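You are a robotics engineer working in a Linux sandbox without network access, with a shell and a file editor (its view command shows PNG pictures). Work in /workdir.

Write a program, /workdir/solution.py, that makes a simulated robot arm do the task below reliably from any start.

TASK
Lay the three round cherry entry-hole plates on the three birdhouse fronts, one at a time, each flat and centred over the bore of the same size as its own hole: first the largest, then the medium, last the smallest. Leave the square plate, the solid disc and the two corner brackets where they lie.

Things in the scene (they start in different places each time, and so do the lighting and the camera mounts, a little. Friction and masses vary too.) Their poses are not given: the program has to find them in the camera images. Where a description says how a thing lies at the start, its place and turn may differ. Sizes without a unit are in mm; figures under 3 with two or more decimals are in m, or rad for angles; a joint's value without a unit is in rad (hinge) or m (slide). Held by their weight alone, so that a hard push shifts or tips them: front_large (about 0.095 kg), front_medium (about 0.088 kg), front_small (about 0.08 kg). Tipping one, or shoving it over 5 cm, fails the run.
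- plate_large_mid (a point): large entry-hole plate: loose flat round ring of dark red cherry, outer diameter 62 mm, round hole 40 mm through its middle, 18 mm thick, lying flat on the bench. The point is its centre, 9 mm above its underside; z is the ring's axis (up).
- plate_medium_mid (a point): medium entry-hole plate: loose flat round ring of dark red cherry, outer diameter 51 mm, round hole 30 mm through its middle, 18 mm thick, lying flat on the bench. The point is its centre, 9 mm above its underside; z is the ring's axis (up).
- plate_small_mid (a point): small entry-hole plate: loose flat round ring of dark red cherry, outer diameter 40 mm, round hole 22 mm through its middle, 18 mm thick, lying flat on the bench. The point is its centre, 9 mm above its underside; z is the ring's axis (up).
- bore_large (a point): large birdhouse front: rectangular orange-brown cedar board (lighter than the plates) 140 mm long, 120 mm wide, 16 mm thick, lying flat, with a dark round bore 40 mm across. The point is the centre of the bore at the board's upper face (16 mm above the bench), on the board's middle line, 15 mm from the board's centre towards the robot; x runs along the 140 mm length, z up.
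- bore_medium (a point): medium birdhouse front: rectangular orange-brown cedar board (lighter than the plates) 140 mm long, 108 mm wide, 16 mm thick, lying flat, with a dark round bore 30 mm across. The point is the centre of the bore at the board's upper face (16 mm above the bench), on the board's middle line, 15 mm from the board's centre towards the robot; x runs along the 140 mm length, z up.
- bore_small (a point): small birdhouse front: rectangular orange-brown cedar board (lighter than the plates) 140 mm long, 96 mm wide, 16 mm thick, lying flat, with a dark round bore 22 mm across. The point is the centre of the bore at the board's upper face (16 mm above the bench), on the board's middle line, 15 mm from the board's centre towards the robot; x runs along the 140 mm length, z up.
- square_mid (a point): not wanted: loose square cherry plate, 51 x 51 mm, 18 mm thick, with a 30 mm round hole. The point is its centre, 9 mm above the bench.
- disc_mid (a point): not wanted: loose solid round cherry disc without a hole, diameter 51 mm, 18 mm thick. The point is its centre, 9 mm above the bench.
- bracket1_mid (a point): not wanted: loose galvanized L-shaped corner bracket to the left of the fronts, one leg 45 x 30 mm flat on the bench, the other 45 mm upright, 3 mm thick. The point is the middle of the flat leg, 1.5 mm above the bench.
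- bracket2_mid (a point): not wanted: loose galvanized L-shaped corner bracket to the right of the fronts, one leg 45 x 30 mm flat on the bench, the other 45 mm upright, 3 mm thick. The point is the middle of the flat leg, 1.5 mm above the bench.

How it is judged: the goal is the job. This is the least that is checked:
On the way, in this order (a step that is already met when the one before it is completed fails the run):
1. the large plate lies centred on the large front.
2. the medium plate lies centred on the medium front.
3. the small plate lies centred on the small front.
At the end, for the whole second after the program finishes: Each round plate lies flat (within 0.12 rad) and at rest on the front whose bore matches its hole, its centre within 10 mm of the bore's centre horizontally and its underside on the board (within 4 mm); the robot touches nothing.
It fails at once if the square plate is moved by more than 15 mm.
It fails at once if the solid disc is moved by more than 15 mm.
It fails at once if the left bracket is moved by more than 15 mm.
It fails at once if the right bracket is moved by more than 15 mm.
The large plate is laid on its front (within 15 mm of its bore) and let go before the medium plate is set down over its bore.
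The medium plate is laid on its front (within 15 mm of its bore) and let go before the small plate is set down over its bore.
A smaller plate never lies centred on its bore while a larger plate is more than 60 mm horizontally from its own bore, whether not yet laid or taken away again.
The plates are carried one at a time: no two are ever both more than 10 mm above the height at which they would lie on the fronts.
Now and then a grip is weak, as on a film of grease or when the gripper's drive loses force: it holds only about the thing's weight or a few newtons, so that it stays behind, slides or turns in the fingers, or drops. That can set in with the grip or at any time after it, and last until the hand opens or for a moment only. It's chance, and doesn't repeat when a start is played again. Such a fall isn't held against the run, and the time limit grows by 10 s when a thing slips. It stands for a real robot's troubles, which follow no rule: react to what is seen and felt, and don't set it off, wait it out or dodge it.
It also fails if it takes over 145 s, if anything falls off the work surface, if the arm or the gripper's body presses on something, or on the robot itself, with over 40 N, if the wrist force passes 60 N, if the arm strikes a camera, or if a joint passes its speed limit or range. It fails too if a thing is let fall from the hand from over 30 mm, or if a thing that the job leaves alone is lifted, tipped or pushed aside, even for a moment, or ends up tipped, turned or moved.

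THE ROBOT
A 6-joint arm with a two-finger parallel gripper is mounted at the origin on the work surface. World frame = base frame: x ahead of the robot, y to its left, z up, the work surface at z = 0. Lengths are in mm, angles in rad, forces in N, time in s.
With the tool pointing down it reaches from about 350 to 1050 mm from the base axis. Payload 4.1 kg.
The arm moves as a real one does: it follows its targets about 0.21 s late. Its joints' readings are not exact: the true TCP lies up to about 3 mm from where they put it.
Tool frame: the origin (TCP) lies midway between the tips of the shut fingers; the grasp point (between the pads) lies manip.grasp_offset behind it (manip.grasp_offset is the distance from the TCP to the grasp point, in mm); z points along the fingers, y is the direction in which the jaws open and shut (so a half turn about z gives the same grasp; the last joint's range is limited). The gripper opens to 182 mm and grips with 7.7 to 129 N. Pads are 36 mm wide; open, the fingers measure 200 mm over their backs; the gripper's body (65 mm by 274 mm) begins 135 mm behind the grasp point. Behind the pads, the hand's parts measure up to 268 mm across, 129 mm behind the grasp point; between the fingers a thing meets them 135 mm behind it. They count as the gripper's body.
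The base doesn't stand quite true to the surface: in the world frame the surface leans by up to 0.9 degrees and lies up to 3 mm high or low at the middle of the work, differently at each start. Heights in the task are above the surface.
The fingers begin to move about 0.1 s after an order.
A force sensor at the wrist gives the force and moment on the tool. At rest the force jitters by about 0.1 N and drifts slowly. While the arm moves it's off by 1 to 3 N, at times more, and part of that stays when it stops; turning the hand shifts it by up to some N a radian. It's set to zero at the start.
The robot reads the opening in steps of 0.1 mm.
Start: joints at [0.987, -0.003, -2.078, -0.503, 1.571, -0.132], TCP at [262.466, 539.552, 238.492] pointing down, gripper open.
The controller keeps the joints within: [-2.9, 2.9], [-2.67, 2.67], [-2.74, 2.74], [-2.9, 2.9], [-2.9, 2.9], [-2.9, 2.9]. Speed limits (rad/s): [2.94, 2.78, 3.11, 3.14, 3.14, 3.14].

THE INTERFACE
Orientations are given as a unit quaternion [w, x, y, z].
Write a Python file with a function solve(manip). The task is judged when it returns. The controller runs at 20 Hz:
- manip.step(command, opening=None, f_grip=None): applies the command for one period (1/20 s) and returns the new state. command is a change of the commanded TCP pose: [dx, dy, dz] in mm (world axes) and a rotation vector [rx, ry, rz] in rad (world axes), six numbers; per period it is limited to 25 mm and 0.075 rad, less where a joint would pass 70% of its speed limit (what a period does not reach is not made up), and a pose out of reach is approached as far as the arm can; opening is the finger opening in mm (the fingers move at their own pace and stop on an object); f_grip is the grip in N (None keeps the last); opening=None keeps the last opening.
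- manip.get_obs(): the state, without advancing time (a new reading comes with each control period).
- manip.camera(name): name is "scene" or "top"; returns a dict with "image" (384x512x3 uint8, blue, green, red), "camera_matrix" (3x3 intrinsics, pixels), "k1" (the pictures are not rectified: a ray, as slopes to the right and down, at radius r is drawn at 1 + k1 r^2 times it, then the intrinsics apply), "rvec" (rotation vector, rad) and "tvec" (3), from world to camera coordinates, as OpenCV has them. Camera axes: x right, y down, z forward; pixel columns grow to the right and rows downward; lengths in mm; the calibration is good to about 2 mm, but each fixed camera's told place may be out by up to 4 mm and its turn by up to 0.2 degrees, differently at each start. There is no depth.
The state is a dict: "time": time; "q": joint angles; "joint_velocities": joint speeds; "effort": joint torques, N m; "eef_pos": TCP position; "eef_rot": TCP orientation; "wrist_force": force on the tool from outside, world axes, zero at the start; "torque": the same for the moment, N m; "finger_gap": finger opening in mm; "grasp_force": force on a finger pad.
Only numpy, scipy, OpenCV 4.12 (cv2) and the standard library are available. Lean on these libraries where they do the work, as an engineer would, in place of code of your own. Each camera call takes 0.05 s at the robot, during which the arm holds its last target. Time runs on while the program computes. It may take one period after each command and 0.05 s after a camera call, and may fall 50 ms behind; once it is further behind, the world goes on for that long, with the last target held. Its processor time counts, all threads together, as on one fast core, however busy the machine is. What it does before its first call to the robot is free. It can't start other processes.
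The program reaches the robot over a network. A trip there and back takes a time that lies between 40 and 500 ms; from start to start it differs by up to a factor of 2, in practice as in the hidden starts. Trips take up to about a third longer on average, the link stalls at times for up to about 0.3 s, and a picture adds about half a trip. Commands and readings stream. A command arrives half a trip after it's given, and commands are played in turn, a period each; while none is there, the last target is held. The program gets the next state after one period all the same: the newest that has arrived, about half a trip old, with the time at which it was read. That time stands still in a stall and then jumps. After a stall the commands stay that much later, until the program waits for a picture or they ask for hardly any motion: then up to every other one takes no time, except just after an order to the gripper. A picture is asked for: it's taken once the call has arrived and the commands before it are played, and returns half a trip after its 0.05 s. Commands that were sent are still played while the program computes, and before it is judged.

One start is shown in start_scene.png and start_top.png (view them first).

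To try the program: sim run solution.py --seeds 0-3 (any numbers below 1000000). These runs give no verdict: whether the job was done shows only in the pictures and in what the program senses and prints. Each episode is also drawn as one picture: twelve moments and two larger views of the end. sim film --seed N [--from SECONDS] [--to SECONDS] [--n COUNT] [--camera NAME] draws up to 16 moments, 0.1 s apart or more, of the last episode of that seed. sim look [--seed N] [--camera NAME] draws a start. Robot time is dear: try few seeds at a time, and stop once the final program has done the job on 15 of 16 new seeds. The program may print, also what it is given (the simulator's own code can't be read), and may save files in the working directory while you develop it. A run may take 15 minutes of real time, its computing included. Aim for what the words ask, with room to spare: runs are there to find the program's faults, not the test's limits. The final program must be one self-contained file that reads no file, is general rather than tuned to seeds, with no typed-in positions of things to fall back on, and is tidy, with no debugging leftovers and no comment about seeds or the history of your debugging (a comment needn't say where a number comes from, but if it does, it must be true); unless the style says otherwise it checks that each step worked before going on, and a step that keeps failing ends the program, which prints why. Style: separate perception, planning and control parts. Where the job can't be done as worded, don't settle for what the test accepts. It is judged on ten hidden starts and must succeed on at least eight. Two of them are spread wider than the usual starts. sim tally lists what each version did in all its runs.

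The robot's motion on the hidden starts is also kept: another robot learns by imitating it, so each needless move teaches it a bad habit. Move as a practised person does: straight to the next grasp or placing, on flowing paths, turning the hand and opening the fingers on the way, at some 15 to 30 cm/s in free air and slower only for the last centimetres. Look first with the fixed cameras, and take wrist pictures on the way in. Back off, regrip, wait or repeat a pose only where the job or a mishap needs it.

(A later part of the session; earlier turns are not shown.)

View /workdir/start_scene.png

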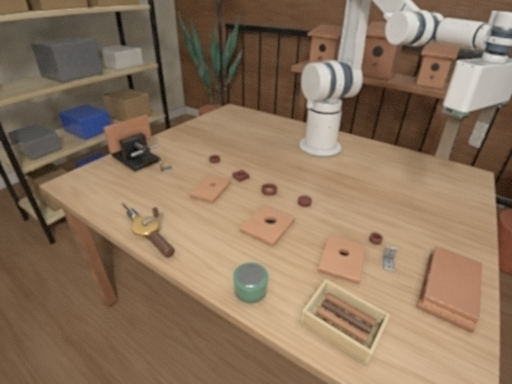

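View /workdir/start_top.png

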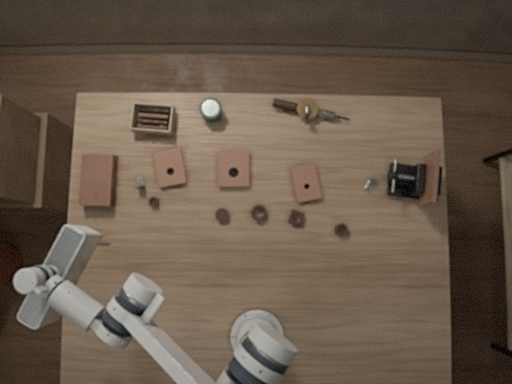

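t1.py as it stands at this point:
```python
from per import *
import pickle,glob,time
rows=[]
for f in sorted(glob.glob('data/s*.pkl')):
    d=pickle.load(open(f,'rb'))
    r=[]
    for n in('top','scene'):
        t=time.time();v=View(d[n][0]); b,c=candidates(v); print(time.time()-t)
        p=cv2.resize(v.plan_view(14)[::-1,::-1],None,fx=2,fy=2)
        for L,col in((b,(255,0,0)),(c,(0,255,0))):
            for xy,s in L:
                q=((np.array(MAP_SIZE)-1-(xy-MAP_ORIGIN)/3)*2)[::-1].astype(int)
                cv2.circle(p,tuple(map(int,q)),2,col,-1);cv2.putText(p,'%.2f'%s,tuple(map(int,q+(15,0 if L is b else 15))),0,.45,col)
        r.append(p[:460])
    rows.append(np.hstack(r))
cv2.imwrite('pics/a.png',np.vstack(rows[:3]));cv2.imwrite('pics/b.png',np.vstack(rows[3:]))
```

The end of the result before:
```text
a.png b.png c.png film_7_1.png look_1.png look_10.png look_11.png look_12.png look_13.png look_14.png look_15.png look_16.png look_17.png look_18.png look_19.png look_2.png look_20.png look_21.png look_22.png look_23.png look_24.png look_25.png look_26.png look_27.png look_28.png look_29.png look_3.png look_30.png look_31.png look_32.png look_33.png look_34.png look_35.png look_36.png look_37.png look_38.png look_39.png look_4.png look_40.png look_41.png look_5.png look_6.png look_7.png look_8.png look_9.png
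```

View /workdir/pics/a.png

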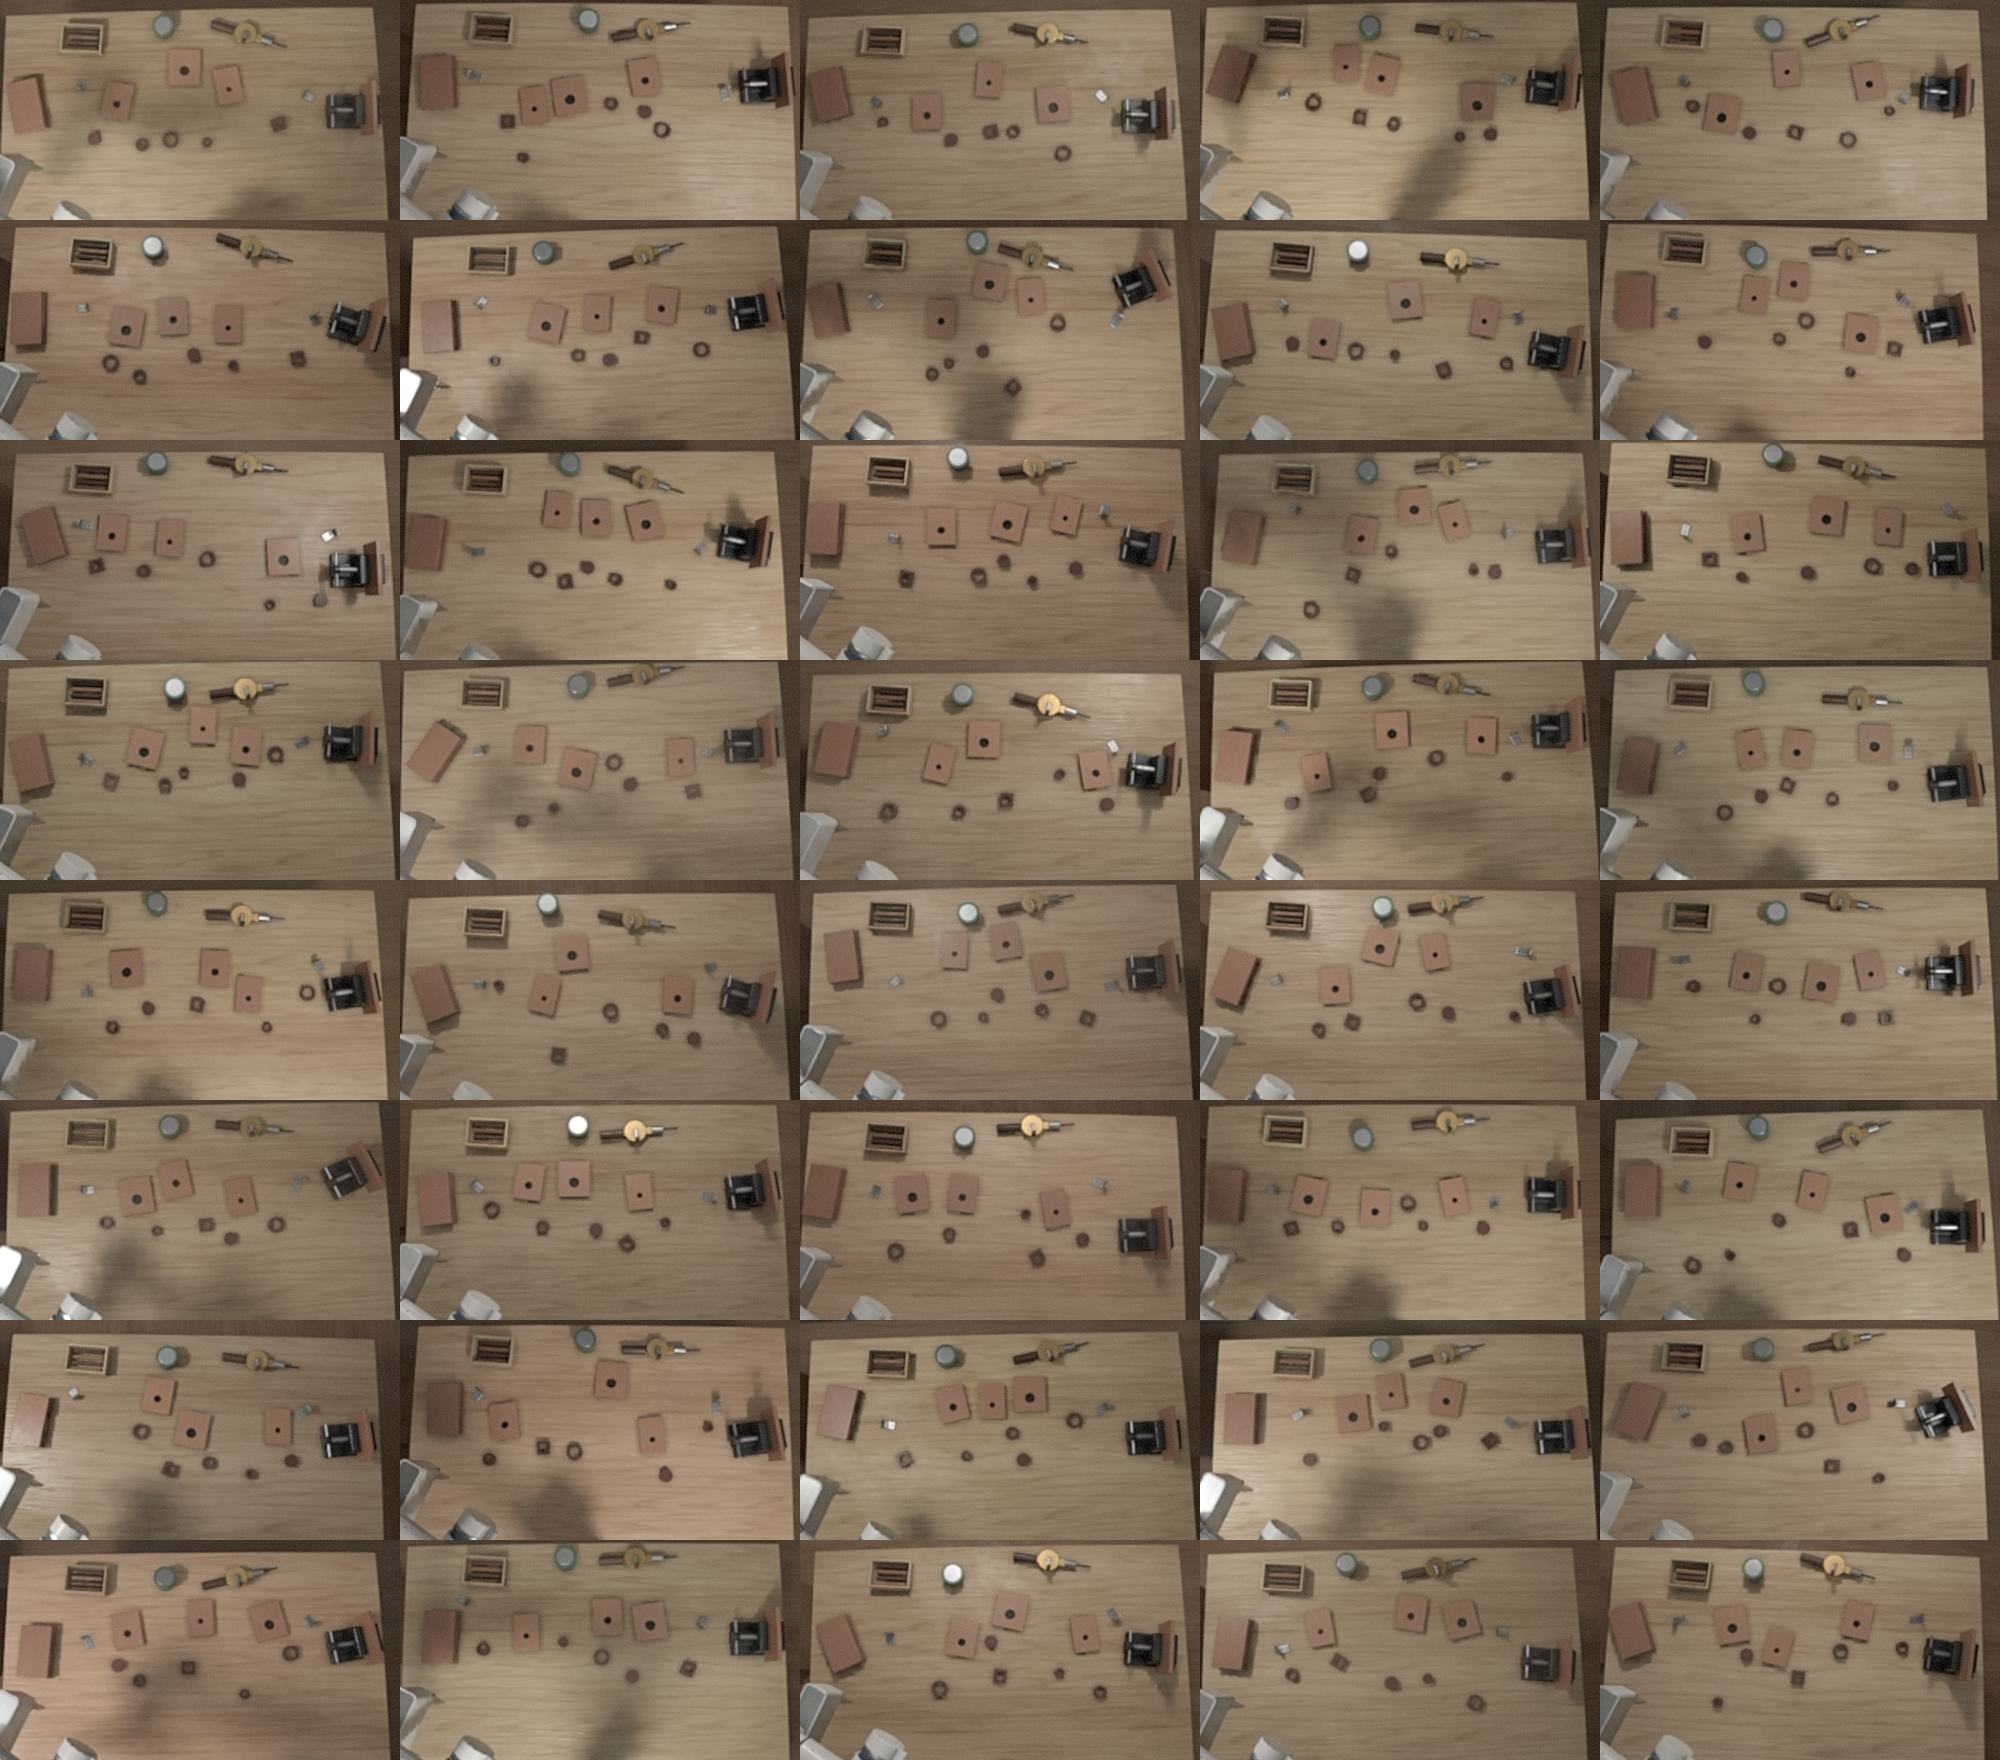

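```bash
cd /workdir; cat > part1.py <<'E'
"""Lay three round entry-hole plates on the birdhouse fronts with the matching bores.

Perception fits the known shapes to the two fixed cameras' pictures, planning picks grips and
paths on a height map of the bench, and control streams the paths and watches grip and force.
Lengths are in mm, angles in rad. Where it is handy, a horizontal vector is a complex number.
"""
from dataclasses import dataclass, field, replace

import cv2
import numpy as np
from scipy import ndimage
from scipy.optimize import least_squares, linear_sum_assignment
from scipy.spatial.transform import Rotation

cv2.setNumThreads(1)

UP = np.array([0.0, 0.0, 1.0])


class JobError(Exception):
    """The job cannot go on; the message says why."""


@dataclass(frozen=True)
class Shape:
    """A flat piece with a round hole: round, or a rectangle if it has a half width."""
    radius: float               # half the length of a rectangle
    hole: float
    thickness: float = 18.0
    half_width: float = 0.0
    shift: float = 0.0          # from the hole's centre to the outline's, along the length

    def outside(self, points):
        """Signed distance from the outline, for points in the piece's own frame."""
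        if not self.half_width:
            return np.abs(points) - self.radius
        return np.maximum(np.abs(points.real - self.shift) - self.radius,
                          np.abs(points.imag) - self.half_width)


SIZES = ("large", "medium", "small")
PIECES = {"large": Shape(31.0, 20.0), "medium": Shape(25.5, 15.0), "small": Shape(20.0, 11.0),
          "square": Shape(25.5, 15.0, half_width=25.5), "disc": Shape(25.5, 0.0)}
FRONTS = {size: Shape(70.0, PIECES[size].hole, 16.0, width / 2, 15.0)
          for size, width in zip(SIZES, (120.0, 108.0, 96.0))}
BRACKET_HEIGHT = 45.0


@dataclass(frozen=True, eq=False)
class Thing:
    """A shape with a pose; the centre lies on the hole's axis at half the thickness."""
    shape: Shape
    centre: np.ndarray
    yaw: float = 0.0
    lean: complex = 0j          # the direction in which its axis leans, times the angle

    @property
    def xy(self):
        return complex(*self.centre[:2])

    @property
    def frame(self):
        tilt = cv2.Rodrigues(np.array([-self.lean.imag, self.lean.real, 0.0]))[0]
        return tilt @ cv2.Rodrigues(self.yaw * UP)[0]

    @property
    def top(self):
        """Height of the upper face's centre, if the thing lies flat."""
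        return self.centre[2] + self.shape.thickness / 2

    def outside(self, xy):
        return self.shape.outside((xy - self.xy) * np.exp(-1j * self.yaw))


def point(xy, z):
    return np.array([xy.real, xy.imag, z])


# --------------------------------------------------------------------------------------------
# Perception
# --------------------------------------------------------------------------------------------

CELL = 3.0                                  # grid of the plan views, over the arm's reach
GRID = (np.arange(120.0, 1000.0, CELL)[:, None] + 1j * np.arange(-720.0, 720.0, CELL)[None, :])
LUMA_BLUR, CHROMA_BLUR = 0.9, 1.3           # the cameras' blur, in pixels
GOOD_FIT = 0.2                              # largest share of a picture a fit may leave unexplained


def sample(plan, xy):
    """Values of a plan view at horizontal positions."""
    cell = (np.asarray(xy) - GRID[0, 0]) / CELL
    return ndimage.map_coordinates(plan, [cell.real, cell.imag], order=1, mode="nearest")


def coverage(distance, width):
    return np.clip(0.5 - distance / width, 0.0, 1.0)


@dataclass(frozen=True, eq=False)
class Camera:
    matrix: np.ndarray
    distortion: np.ndarray
    rotation: np.ndarray        # world to camera
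    origin: np.ndarray

    @classmethod
    def from_shot(cls, shot):
        rotation = cv2.Rodrigues(np.asarray(shot["rvec"], float))[0]
        return cls(np.asarray(shot["camera_matrix"], float), np.array([shot["k1"], 0.0, 0.0, 0.0]),
                   rotation, -rotation.T @ np.asarray(shot["tvec"], float))

    def moved(self, turn, shift):
        return replace(self, rotation=self.rotation @ cv2.Rodrigues(turn)[0], origin=self.origin + shift)

    def project(self, points):
        local = (np.reshape(points, (-1, 3)) - self.origin) @ self.rotation.T
        return cv2.projectPoints(local, np.zeros(3), np.zeros(3), self.matrix, self.distortion)[0][:, 0]

    def rays(self, pixels):
        slopes = cv2.undistortPoints(pixels.astype(float)[:, None], self.matrix, self.distortion)[:, 0]
        return np.c_[slopes, np.ones(len(slopes))] @ self.rotation

    def plan_colours(self, image, z):
        """The picture laid on the grid at height z, as logarithmic (brightness, magenta, warmth).

        Magenta is nearly blind to shadows, grain and the light's colour: cherry has much of it,
        cedar some and the bench none. Grey metal has less warmth than any of the woods.
        """
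        grid_to_ray = np.c_[[0, CELL, 0], [CELL, 0, 0], point(GRID[0, 0], z) - self.origin]
        maps = cv2.initUndistortRectifyMap(self.matrix, self.distortion,
                                           np.linalg.inv(self.rotation @ grid_to_ray), np.eye(3),
                                           GRID.shape[::-1], cv2.CV_32FC1)
        plan = cv2.remap(image, *maps, cv2.INTER_LINEAR, borderMode=cv2.BORDER_REPLICATE)
        blue, green, red = cv2.split(np.log(cv2.GaussianBlur(plan.astype(np.float32), (3, 3), 0.7) + 10))
        return [c - np.median(c[::4, ::4]) for c in (green, red + blue - 2 * green, red - blue)]


class Patch:
    """The pixels round one place, and how well a thing at some pose explains them."""

    def __init__(self, camera, image, centre, radius, neighbours=(), brightness=False):
        self.camera = camera
        self.blur = LUMA_BLUR if brightness else CHROMA_BLUR
        corners = np.array([[i, j, k] for i in (-1, 1) for j in (-1, 1) for k in (-0.4, 0.4)])
        box = camera.project(centre + (radius + 4) * corners)
        size = np.array(image.shape[1::-1])
        low = np.clip(np.floor(box.min(0)).astype(int), 0, size - 8)
        high = np.clip(np.ceil(box.max(0)).astype(int) + 1, low + 8, size)
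        rows, columns = np.mgrid[low[1]:high[1], low[0]:high[0]]
        self.size = rows.shape
        self.rays = camera.rays(np.c_[columns.ravel(), rows.ravel()])
        self.edge = 1.5 * np.linalg.norm(centre - camera.origin) / camera.matrix[0, 0]

        area = Thing(Shape(radius, 0.0), centre)
        self.mask = self.render(area)[0] > 0.5
        self.mask |= not self.mask.any()
        colours = image[rows, columns].reshape(-1, 3)[self.mask].astype(float)
        blue, green, red = (colours / np.maximum(np.median(colours, 0), 1)).T
        self.values = (red + green + blue) / 3 if brightness else red + blue - 2 * green
        self.ramp = np.c_[np.ones(rows.size), (rows.ravel() - rows.mean()) / len(rows),
                          (columns.ravel() - columns.mean()) / len(rows)][self.mask]
        self.backdrop = []
        for other in neighbours:
            if other.outside(area.xy) < radius + 25:
                body, _, floor = self.render(other)
                self.backdrop += [body, floor]
        self.blank = self.misfit(self.backdrop) if self.backdrop else self.values - self.values.mean()

    def render(self, thing):
        """Each pixel's share of the thing's body, of its near face and of what shows through it."""
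        shape, frame = thing.shape, thing.frame
        eye, rays = (self.camera.origin - thing.centre) @ frame, self.rays @ frame
        slope = (rays[:, 0] + 1j * rays[:, 1]) / np.copysign(np.abs(rays[:, 2]) + 1e-6, rays[:, 2])
        half = np.copysign(shape.thickness / 2, eye[2])
        near = complex(*eye[:2]) + slope * (half - eye[2])
        through = -2 * half * slope
        if shape.half_width:
            stops = np.linspace(0, 1, 4)[:, None]
        else:
            stops = np.clip(-(near * through.conj()).real / (np.abs(through) ** 2 + 1e-9), 0, 1)[None]
        body = coverage(shape.outside(near + stops * through).min(0), self.edge)
        face = coverage(shape.outside(near), self.edge)
        if not shape.hole:
            return body, face, np.zeros_like(body)
        mouth = coverage(np.abs(near) - shape.hole, self.edge)
        floor = np.minimum(mouth, coverage(np.abs(near + through) - shape.hole, self.edge))
        return body - floor, face - mouth, floor

    def misfit(self, layers):
        """What is left of the pixels once each layer has been given its best colour."""
        stack = np.stack(layers, -1).reshape(*self.size, -1)
        stack = cv2.GaussianBlur(stack, (7, 7), self.blur, borderType=cv2.BORDER_REPLICATE)
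        basis = np.hstack([stack.reshape(-1, len(layers))[self.mask], self.ramp])
        colours = np.linalg.solve(basis.T @ basis + 0.01 * np.eye(basis.shape[1]), basis.T @ self.values)
        self.colours = colours
        return self.values - basis @ colours

    def residual(self, thing):
        """The misfit of a thing, scaled so that its squares sum to the share left unexplained."""
        body, face, floor = self.render(thing)
        if thing.shape.shift:
            layers = [floor, body - face]
        else:
            layers = [face, body - face] + [layer * (1 - body) for layer in self.backdrop]
        return self.misfit(layers) / (np.linalg.norm(self.blank) + 1e-9)


def fit_pose(patches, guess, free=False):
    """The pose near the guess that best explains the patches, and the share left unexplained.

    The thing slides on its level, and turns if it is a square; if free, it also rises and leans.
    """
    turns = guess.shape.half_width == guess.shape.radius

    def posed(p):
        if free:
            return replace(guess, centre=guess.centre + p[:3], lean=guess.lean + complex(*p[3:]) / 25)
        return replace(guess, centre=guess.centre + [p[0], p[1], 0.0], yaw=guess.yaw + turns * p[-1] / 25)

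    def residual(p):
        thing = posed(p)
        return np.concatenate([patch.residual(thing) for patch in patches] + [0.003 * p])

    result = least_squares(residual, np.zeros(5 if free else 2 + turns), method="lm", ftol=0.01, x_scale=1.0)
    return posed(result.x), 2 * result.cost / len(patches)


def band_mean(plan, inner, outer):
    """The mean over a ring-shaped band round every cell."""
    reach = int(outer / CELL) + 1
    distance = CELL * np.hypot(*np.mgrid[-reach:reach + 1, -reach:reach + 1])
    kernel = coverage(distance - outer, CELL) - (inner > 0) * coverage(distance - inner, CELL)
    return cv2.filter2D(plan, -1, (kernel / kernel.sum()).astype(np.float32))


def circle_kernel(radius):
    """Sixteen cells on a circle, for the least or greatest value all round every cell."""
    reach = round(radius / CELL)
    cells = np.round(reach * np.exp(1j * np.arange(16) * np.pi / 8))
    kernel = np.zeros((2 * reach + 1,) * 2, np.uint8)
    kernel[reach + cells.real.astype(int), reach + cells.imag.astype(int)] = 1
    return kernel


def peaks(score, threshold, count):
    found = (score >= cv2.dilate(score, np.ones((19, 19), np.uint8))) & (score > threshold)
    return GRID[found][np.argsort(-score[found])[:count]]


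def ring_score(cherry):
    return np.max([band_mean(cherry, PIECES[size].hole, PIECES[size].radius) for size in SIZES], 0)


def assign(names, costs, what):
    """Give each name its own candidate (a row of costs), at the least total cost."""
    if len(costs) < len(names):
        raise JobError(f"only {len(costs)} of the {len(names)} {what} can be seen")
    rows, columns = linear_sum_assignment(np.array(costs))
    return {names[column]: (row, column) for row, column in zip(rows, columns)}


def outline_contrast(magenta, bore, shape):
    """The best step in colour along a front's outline round this bore, and the yaw it is at."""
    along = np.linspace(-0.8, 0.8, 9)
    normals = np.repeat([1, -1, 1j, -1j], len(along))
    unit = normals * (1 + 1j * np.tile(along, 4))
    edge = shape.shift + unit.real * shape.radius + 1j * unit.imag * shape.half_width
    yaws = np.radians(np.arange(-90.0, 90.0, 1.5))
    turn = np.exp(1j * yaws)[:, None]
    step = sample(magenta, bore + (edge - 5 * normals) * turn) - sample(magenta, bore + (edge + 5 * normals) * turn)
    return step.mean(1).max(), yaws[step.mean(1).argmax()]


def find_fronts(camera, image):
    """The three fronts in the top picture: dark spots with cedar all round."""
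    brightness, magenta, _ = camera.plan_colours(image, FRONTS["large"].thickness)
    around = circle_kernel(33)
    darkness = cv2.erode(brightness, around) - band_mean(brightness, 0, 10)
    darkness[cv2.erode(cv2.blur(magenta, (3, 3)), around) < 0.02] = 0
    fits, costs = [], []
    for xy in peaks(darkness, 0.1, 5):
        centre = point(xy, FRONTS["large"].thickness / 2)
        patch = Patch(camera, image, centre, 34, brightness=True)
        row = [fit_pose([patch], Thing(shape, centre)) for shape in FRONTS.values()]
        outlines = [outline_contrast(magenta, front.xy, front.shape) for front, _ in row]
        fits.append([replace(front, yaw=yaw) for (front, _), (_, yaw) in zip(row, outlines)])
        costs.append([misfit - 10 * step for (_, misfit), (step, _) in zip(row, outlines)])
    print('front costs', np.round(costs, 2).tolist()) #DBG
    chosen = assign(SIZES, costs, "fronts")
    if any(costs[row][column] > 0 for row, column in chosen.values()):
        raise JobError("the three fronts cannot be made out")
    return {size: fits[row][column] for size, (row, column) in chosen.items()}


@dataclass(frozen=True)
class Bench:
    """The work surface: a plane that is nearly, but not quite, z = 0."""
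    middle: complex = 0j
    level: float = 0.0
    slope: complex = 0j

    def height(self, xy):
        return self.level + ((xy - self.middle) * np.conj(self.slope)).real

    def put(self, thing, xy):
        return replace(thing, centre=point(xy, self.height(xy) + thing.shape.thickness / 2))


def adjust(cameras, things, sightings):
    """Make the views agree, by correcting the cameras, the bench and the things' places.

    sightings[camera][i] is the pixel of thing i's centre, or NaN. Returns all three corrected.
    """
    middle = np.mean([thing.xy for thing in things])
    places = np.array([thing.xy for thing in things])
    heights = np.array([thing.shape.thickness / 2 for thing in things])
    spread = np.r_[np.tile([np.radians(0.1)] * 3 + [2.2] * 3, len(cameras)), 1.7, 0.008, 0.008]

    def unpack(p):
        errors = p[:len(spread)] * spread
        moved = {name: camera.moved(errors[6 * i:6 * i + 3], errors[6 * i + 3:6 * i + 6])
                 for i, (name, camera) in enumerate(cameras.items())}
        return moved, Bench(middle, errors[-3], complex(*errors[-2:])), places + p[len(spread):].copy().view(complex)

    def residual(p):
        moved, bench, xy = unpack(p)
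        centres = np.c_[xy.real, xy.imag, bench.height(xy) + heights]
        misses = np.nan_to_num([moved[name].project(centres) - sightings[name] for name in cameras]).ravel() / 0.2
        return np.r_[misses / (1 + misses ** 2 / 4) ** 0.25, p[:len(spread)], p[len(spread):] / 100]

    result = least_squares(residual, np.zeros(len(spread) + 2 * len(things)), method="lm", ftol=1e-3, x_scale=1.0)
    moved, bench, xy = unpack(result.x)
    print('adjust', result.nfev, round(result.cost,1), 'res px', (result.fun[:4*len(things)]*.2).std().round(2), result.x[:15].round(1), bench) #DBG
    return moved, bench, [bench.put(thing, place) for thing, place in zip(things, xy)]


def sighting(camera, fit):
    thing, misfit = fit
    return camera.project(thing.centre)[0] if misfit < GOOD_FIT else np.full(2, np.nan)


def cherry_plan(camera, image, z):
    _, magenta, warmth = camera.plan_colours(image, z)
    return magenta + 0.2 * np.minimum(warmth, 0)


def find_pieces(cameras, images, bench, fronts):
    """The five cherry pieces on the bench: {name: {camera: (thing, misfit)}}."""
    cherry = np.mean([cherry_plan(cameras[name], images[name], 10.0) for name in cameras], 0)
    for front in fronts:
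        cherry[front.outside(GRID) < 6] = 0
    surround = cv2.dilate(cv2.blur(np.abs(cherry), (3, 3)), circle_kernel(45))
    score = ring_score(cherry) - 0.25 * surround - np.maximum(band_mean(cherry, 40, 55), 0)
    blobs = [bench.put(Thing(PIECES["disc"], UP), xy) for xy in peaks(score, 0.03, 9)]
    print('blobs', [(np.round(b.xy), sample(score,[b.xy]).round(2)[0].item()) for b in blobs]) #DBG
    fits, costs = [], []
    for blob in blobs:
        others = fronts + [other for other in blobs if other is not blob]
        patches = {name: Patch(cameras[name], images[name], blob.centre, 44, others) for name in cameras}
        centred, misfit = fit_pose([patches["top"]], replace(blob, shape=PIECES["medium"]))
        if misfit > 0.6:
            continue
        row = []
        for shape in PIECES.values():
            guesses = [replace(centred, shape=shape, yaw=yaw)
                       for yaw in np.arange(6 if shape.half_width else 1) * np.pi / 12]
            guess = min(guesses, key=lambda thing: np.sum(patches["top"].residual(thing) ** 2))
            row.append({name: fit_pose([patch], guess) for name, patch in patches.items()})
        print('  ', np.round(blob.xy), round(misfit,2), [[round(f[n][1],3) for f in row] for n in cameras]) #DBG
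        fits.append(row)
        costs.append([sum(np.log(misfit) for _, misfit in fit.values()) for fit in row])
    chosen = assign(list(PIECES), costs, "cherry pieces")
    found = {name: fits[row][column] for name, (row, column) in chosen.items()}
    for name, fit in found.items():
        if min(misfit for _, misfit in fit.values()) > GOOD_FIT:
            raise JobError(f"the {name} piece cannot be made out")
    return found
E
cat > t3.py <<'E'
from part1 import *
import pickle,glob,time,sys
for f in sorted(glob.glob('data/s*.pkl')):
    d=pickle.load(open(f,'rb')); print('==',f); t=time.process_time()
    told={n:Camera.from_shot(d[n][0]) for n in('top','scene')}; ims={n:d[n][0]['image'] for n in told}
    fr=find_fronts(told['top'],ims['top']); t1=time.process_time()
    S={}
    for n in told:
        F=[fit_pose([Patch(told[n],ims[n],x.centre,x.shape.hole+16,brightness=True)],x) for x in fr.values()]
        print(n,[(np.round(a.xy,1),round(b,3)) for a,b in F]); S[n]=[sighting(told[n],x) for x in F]
    cams,bench,fronts=adjust(told,list(fr.values()),S);t2=time.process_time()
    P=find_pieces(cams,ims,bench,fronts);t3=time.process_time()
    for n in told: S[n]+=[sighting(cams[n],x[n]) for x in P.values()]
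    cams,bench,th=adjust(told,fronts+[x['top'][0] for x in P.values()],S);t4=time.process_time()
    print(np.diff([t,t1,t2,t3,t4]).round(2))
E
OMP_NUM_THREADS=1 python3 t3.py | sed 's/np.float64//g; s/np.complex128//g'
```

```text
== data/s0_891.pkl
front costs [[0.02, -0.21, -0.23], [-0.25, -0.15, 0.17], [0.37, -0.05, -0.23], [0.67, 0.56, 0.62]]
top [((654.7+238.3j), (0.039)), ((643.5-237.9j), (0.023)), ((640.8+86.1j), (0.038))]
scene [((635.7+230.9j), (0.021)), ((629.3-241j), (0.061)), ((624.8+80.6j), (0.027))]
adjust 8 7.7 res px 0.1 [ 0.5 -1.8  0.2 -1.4 -0.5 -0.8 -0.1  0.9 -0.4  1.4  0.5 -0.4  0.9  0.1
  1.2] Bench(middle=(646.3769398719521+28.91028096674231j), level=(1.6029161564736825), slope=(0.0004092275858535403+0.009965637623669503j))
blobs [((516-351j), 0.17000000178813934), ((441+21j), 0.12999999523162842), ((444+360j), 0.10999999940395355), ((462-81j), 0.10000000149011612), ((534+186j), 0.07000000029802322), ((819+399j), 0.05000000074505806), ((867-93j), 0.03999999910593033), ((822+447j), 0.03999999910593033), ((537-657j), 0.029999999329447746)]
   (516-351j) 0.43 [[(0.897), (0.427), (0.143), (0.584), (0.033)], [(0.292), (0.098), (0.045), (0.18), (0.042)]]
   (441+21j) 0.18 [[(0.468), (0.181), (0.433), (0.135), (0.257)], [(0.234), (0.08), (0.219), (0.073), (0.097)]]
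   (444+360j) 0.14 [[(0.638), (0.143), (0.203), (0.288), (0.121)], [(0.311), (0.108), (0.16), (0.188), (0.112)]]
   (462-81j) 0.33 [[(0.129), (0.325), (0.817), (0.203), (0.558)], [(0.12), (0.085), (0.256), (0.079), (0.09)]]
   (534+186j) 0.56 [[(0.857), (0.562), (0.265), (0.704), (0.175)], [(0.49), (0.24), (0.1), (0.432), (0.101)]]
   (819+399j) 0.43 [[(0.687), (0.43), (0.375), (0.413), (0.248)], [(0.722), (0.579), (0.629), (0.527), (0.524)]]
   (822+447j) 0.46 [[(0.714), (0.463), (0.436), (0.446), (0.333)], [(0.66), (0.483), (0.558), (0.448), (0.398)]]
   (537-657j) 0.2 [[(0.309), (0.2), (0.19), (0.204), (0.139)], [(0.472), (0.506), (0.435), (0.487), (0.418)]]
adjust 12 14.4 res px 0.14 [ 0.4 -1.6  0.1 -1.3 -0.4 -0.6 -0.   1.1 -0.3  1.3  0.4 -0.7  1.   0.2
  1.8] Bench(middle=(539.8628034470223+27.558579519327495j), level=(1.6647388696107692), slope=(0.0014442651959404999+0.014148784489452336j))
[0.2  0.27 1.32 0.33]
== data/s1_1248.pkl
front costs [[-0.18, -0.44, -0.39], [-0.5, -0.37, -0.02], [0.25, -0.19, -0.46], [0.36, 0.45, 0.52], [0.58, 0.51, 0.51]]
top [((583.2+320.8j), (0.03)), ((600.4-25.8j), (0.028)), ((560.3-178.3j), (0.029))]
scene [((591+312.7j), (0.032)), ((605.1-31.4j), (0.05)), ((567.8-180.1j), (0.034))]
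adjust 7 5.7 res px 0.13 [ 1.2  0.1  0.6  0.2 -1.  -0.6 -0.1 -0.8  0.2 -0.2  1.   1.2 -0.4  0.3
 -0.1] Bench(middle=(581.3730338682496+38.88567335866117j), level=(-0.6859424900114711), slope=(0.0025406907956838287-0.0005523414309781163j))
blobs [((423-123j), 0.20999999344348907), ((483-42j), 0.17000000178813934), ((426-321j), 0.11999999731779099), ((456+456j), 0.10999999940395355), ((420+51j), 0.09000000357627869), ((831+453j), 0.07999999821186066), ((825+390j), 0.07000000029802322), ((852-147j), 0.07000000029802322), ((504-660j), 0.03999999910593033)]
   (423-123j) 0.54 [[(0.925), (0.537), (0.186), (0.637), (0.052)], [(0.459), (0.212), (0.086), (0.331), (0.07)]]
   (483-42j) 0.17 [[(0.515), (0.166), (0.374), (0.164), (0.194)], [(0.198), (0.086), (0.175), (0.117), (0.11)]]
   (426-321j) 0.17 [[(0.636), (0.174), (0.233), (0.296), (0.118)], [(0.233), (0.113), (0.138), (0.147), (0.115)]]
   (456+456j) 0.25 [[(0.181), (0.251), (0.683), (0.168), (0.376)], [(0.082), (0.12), (0.421), (0.09), (0.136)]]
   (420+51j) 0.49 [[(0.801), (0.495), (0.265), (0.603), (0.102)], [(0.548), (0.163), (0.077), (0.289), (0.101)]]
   (831+453j) 0.49 [[(0.697), (0.486), (0.53), (0.436), (0.437)], [(0.684), (0.574), (0.567), (0.581), (0.457)]]
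   (825+390j) 0.45 [[(0.771), (0.446), (0.37), (0.43), (0.256)], [(0.726), (0.589), (0.556), (0.593), (0.483)]]
   (504-660j) 0.23 [[(0.306), (0.227), (0.219), (0.222), (0.17)], [(0.43), (0.269), (0.282), (0.275), (0.249)]]
adjust 8 17.3 res px 0.19 [ 1.2  0.1  0.5  0.2 -0.9 -0.6 -0.1 -0.7  0.2 -0.2  0.9  1.2 -0.4 -0.2
  0.3] Bench(middle=(493.75935376068514+15.448921073561074j), level=(-0.6850461842723586), slope=(-0.0013373774583048492+0.0020823005419345407j))
[0.21 0.2  1.41 0.22]
== data/s2_1247.pkl
front costs [[-0.44, -0.34, -0.0], [-0.19, -0.42, -0.4], [0.29, -0.16, -0.42], [0.27, 0.4, 0.49], [0.3, 0.34, 0.37]]
top [((600-86.7j), (0.032)), ((553.9+313j), (0.018)), ((667.8-230.8j), (0.045))]
scene [((598.2-82j), (0.022)), ((551.6+314.5j), (0.039)), ((664.4-226.6j), (0.119))]
adjust 6 1.7 res px 0.07 [-0.2 -0.7  0.1 -0.5  0.2 -0.5  0.3 -0.1 -0.4  0.5 -0.2  0.6 -0.1  0.2
  0.1] Bench(middle=(607.190797378899-1.484623480486173j), level=(-0.14045097267581194), slope=(0.0014221553218249326+0.0007135942387060211j))
blobs [((471+192j), 0.23999999463558197), ((426+348j), 0.1899999976158142), ((402-333j), 0.14000000059604645), ((546+54j), 0.11999999731779099), ((522-192j), 0.10000000149011612), ((840-108j), 0.07000000029802322), ((819+456j), 0.05000000074505806), ((807+393j), 0.05000000074505806)]
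   (471+192j) 0.5 [[(0.939), (0.502), (0.173), (0.644), (0.042)], [(0.481), (0.187), (0.056), (0.294), (0.062)]]
   (426+348j) 0.12 [[(0.486), (0.119), (0.366), (0.116), (0.158)], [(0.264), (0.056), (0.197), (0.077), (0.054)]]
   (402-333j) 0.16 [[(0.59), (0.159), (0.189), (0.29), (0.089)], [(0.217), (0.09), (0.058), (0.128), (0.083)]]
   (546+54j) 0.21 [[(0.201), (0.21), (0.57), (0.156), (0.405)], [(0.112), (0.093), (0.322), (0.074), (0.083)]]
   (522-192j) 0.52 [[(0.929), (0.519), (0.24), (0.666), (0.13)], [(0.527), (0.2), (0.095), (0.276), (0.142)]]
   (819+456j) 0.55 [[(0.796), (0.553), (0.509), (0.563), (0.424)], [(0.663), (0.473), (0.458), (0.501), (0.378)]]
adjust 5 13.4 res px 0.18 [-0.2 -0.7 -0.3 -0.5  0.3 -0.5  0.2 -0.1 -0.   0.5 -0.3  0.6 -0.1  0.1
 -0.2] Bench(middle=(520.6043122488385+7.38296732860767j), level=(-0.2276353695152468), slope=(0.0009295709263834841-0.0014605630805795242j))
[0.17 0.18 1.07 0.14]
== data/s3_1246.pkl
front costs [[-0.45, -0.33, 0.03], [-0.23, -0.4, -0.32], [0.26, -0.18, -0.39], [0.41, 0.47, 0.53], [0.62, 0.59, 0.63]]
top [((561.6-119.4j), (0.027)), ((540.8+361.4j), (0.016)), ((726.4-11j), (0.041))]
scene [((556.2-112.3j), (0.05)), ((530.5+360.7j), (0.058)), ((720.3-4.4j), (0.038))]
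adjust 7 7.0 res px 0.13 [-0.1 -1.4 -0.2 -1.1  0.3 -1.   0.6  0.1 -0.4  1.1 -0.3  1.   0.  -0.7
  1.1] Bench(middle=(609.58205867499+77.02510819747063j), level=(0.015462541496131021), slope=(-0.005682119005643895+0.00872247895963501j))
blobs [((294+465j), 0.23999999463558197), ((315-42j), 0.1899999976158142), ((501-3j), 0.15000000596046448), ((507+114j), 0.12999999523162842), ((459-234j), 0.09000000357627869), ((846-135j), 0.07999999821186066), ((816+456j), 0.05000000074505806), ((804+390j), 0.05000000074505806), ((732+594j), 0.029999999329447746)]
   (294+465j) 0.46 [[(0.918), (0.46), (0.141), (0.617), (0.036)], [(0.379), (0.142), (0.055), (0.232), (0.05)]]
   (315-42j) 0.15 [[(0.446), (0.153), (0.376), (0.132), (0.224)], [(0.192), (0.054), (0.103), (0.083), (0.054)]]
   (501-3j) 0.21 [[(0.689), (0.208), (0.226), (0.321), (0.101)], [(0.337), (0.088), (0.07), (0.181), (0.048)]]
   (507+114j) 0.3 [[(0.166), (0.302), (0.761), (0.199), (0.51)], [(0.117), (0.096), (0.346), (0.074), (0.104)]]
   (459-234j) 0.53 [[(0.872), (0.53), (0.218), (0.679), (0.089)], [(0.336), (0.174), (0.087), (0.247), (0.139)]]
   (732+594j) 0.14 [[(0.233), (0.139), (0.113), (0.158), (0.083)], [(0.144), (0.1), (0.096), (0.124), (0.078)]]
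adjust 8 18.6 res px 0.17 [ 0.3 -1.9  0.4 -1.2  0.2 -1.2  0.3  0.1 -1.   1.2 -0.2  1.3 -0.   0.4
  1.2] Bench(middle=(519.9201115458197+169.66608552472462j), level=(-0.06283755715020098), slope=(0.003341259307704899+0.00938325989874266j))
[0.17 0.21 1.12 0.22]
== data/s4_1250.pkl
front costs [[-0.13, -0.38, -0.33], [-0.36, -0.21, 0.16], [0.27, -0.16, -0.4]]
top [((590.8+337.8j), (0.022)), ((634.6-319.2j), (0.033)), ((657.9+40.6j), (0.022))]
scene [((586.3+336.3j), (0.008)), ((634-319.3j), (0.04)), ((655.2+40.6j), (0.022))]
adjust 6 0.7 res px 0.05 [ 0.1 -0.3 -0.2 -0.2  0.  -0.1 -0.   0.2  0.1  0.2 -0.  -0.1  0.2 -0.1
  0.5] Bench(middle=(627.7788610226496+19.841231852835804j), level=(0.2556059864994699), slope=(-0.0009205795527142779+0.003994840881771806j))
blobs [((468-354j), 0.17000000178813934), ((489-183j), 0.14000000059604645), ((426+0j), 0.10000000149011612), ((444+399j), 0.09000000357627869), ((534+195j), 0.07999999821186066), ((822+444j), 0.05999999865889549), ((822+393j), 0.05999999865889549), ((864-108j), 0.05999999865889549), ((519-639j), 0.05000000074505806)]
   (468-354j) 0.48 [[(0.806), (0.482), (0.152), (0.635), (0.036)], [(0.303), (0.075), (0.039), (0.197), (0.046)]]
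   (489-183j) 0.14 [[(0.48), (0.138), (0.395), (0.116), (0.219)], [(0.182), (0.06), (0.158), (0.057), (0.075)]]
   (426+0j) 0.15 [[(0.534), (0.153), (0.274), (0.224), (0.164)], [(0.198), (0.08), (0.103), (0.164), (0.083)]]
   (444+399j) 0.48 [[(0.921), (0.48), (0.191), (0.633), (0.1)], [(0.631), (0.213), (0.081), (0.297), (0.097)]]
   (534+195j) 0.27 [[(0.174), (0.272), (0.715), (0.174), (0.472)], [(0.078), (0.224), (0.494), (0.159), (0.192)]]
   (822+444j) 0.52 [[(0.684), (0.52), (0.523), (0.503), (0.41)], [(0.652), (0.519), (0.642), (0.468), (0.443)]]
   (822+393j) 0.57 [[(0.729), (0.567), (0.487), (0.539), (0.389)], [(0.676), (0.503), (0.587), (0.458), (0.416)]]
   (519-639j) 0.36 [[(0.505), (0.359), (0.355), (0.379), (0.253)], [(0.233), (0.195), (0.184), (0.198), (0.198)]]
adjust 5 10.4 res px 0.15 [ 0.1 -0.3 -0.5 -0.2  0.1  0.  -0.2  0.5  0.4  0.2 -0.1 -0.3  0.2 -1.
  0.4] Bench(middle=(530.2512376917234+15.262966602328095j), level=(0.3907245380739679), slope=(-0.008237819704743053+0.0031413324760244756j))
[0.15 0.2  1.28 0.14]
== data/s5_1808.pkl
front costs [[-0.2, -0.49, -0.42], [-0.49, -0.34, 0.01], [0.24, -0.23, -0.43], [0.39, 0.58, 0.75], [0.67, 0.6, 0.61]]
top [((529.3+32j), (0.028)), ((655.8-199.2j), (0.02)), ((650.9+230j), (0.037))]
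scene [((529.1+30.6j), (0.069)), ((656.1-200.2j), (0.063)), ((649.1+227.2j), (0.056))]
adjust 5 0.4 res px 0.03 [ 0.3 -0.1  0.1 -0.1 -0.2 -0.2 -0.  -0.   0.1  0.1  0.2  0.1  0.1  0.2
  0.5] Bench(middle=(612.0889437889169+20.921217316990777j), level=(0.10122972664232702), slope=(0.0019992782600593492+0.00403348339344131j))
blobs [((396+51j), 0.23999999463558197), ((411+171j), 0.1599999964237213), ((429+444j), 0.15000000596046448), ((354-369j), 0.14000000059604645), ((450-156j), 0.10000000149011612), ((891-153j), 0.07000000029802322), ((588-660j), 0.05000000074505806), ((819+390j), 0.03999999910593033), ((822+462j), 0.03999999910593033)]
   (396+51j) 0.45 [[(0.714), (0.448), (0.179), (0.528), (0.036)], [(0.474), (0.151), (0.058), (0.24), (0.039)]]
   (411+171j) 0.18 [[(0.448), (0.177), (0.463), (0.119), (0.244)], [(0.185), (0.101), (0.283), (0.035), (0.121)]]
   (429+444j) 0.15 [[(0.655), (0.147), (0.209), (0.294), (0.104)], [(0.343), (0.075), (0.126), (0.169), (0.071)]]
   (354-369j) 0.18 [[(0.149), (0.176), (0.49), (0.125), (0.268)], [(0.096), (0.062), (0.136), (0.073), (0.055)]]
   (450-156j) 0.49 [[(0.911), (0.494), (0.208), (0.62), (0.107)], [(0.484), (0.183), (0.08), (0.326), (0.108)]]
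   (588-660j) 0.36 [[(0.452), (0.357), (0.355), (0.35), (0.288)], [(0.481), (0.389), (0.406), (0.349), (0.39)]]
   (819+390j) 0.45 [[(0.728), (0.454), (0.378), (0.47), (0.274)], [(0.733), (0.601), (0.607), (0.573), (0.499)]]
   (822+462j) 0.51 [[(0.74), (0.505), (0.498), (0.488), (0.377)], [(0.737), (0.501), (0.441), (0.527), (0.384)]]
adjust 5 12.1 res px 0.17 [ 0.3 -0.2 -0.5 -0.1 -0.2 -0.2  0.1 -0.   0.6  0.1  0.2  0.1  0.1  0.1
  1. ] Bench(middle=(484.49138257403285+25.00233964015762j), level=(0.11111048027455243), slope=(0.0007469280995481449+0.007693174209616506j))
[0.2  0.15 1.39 0.13]
```

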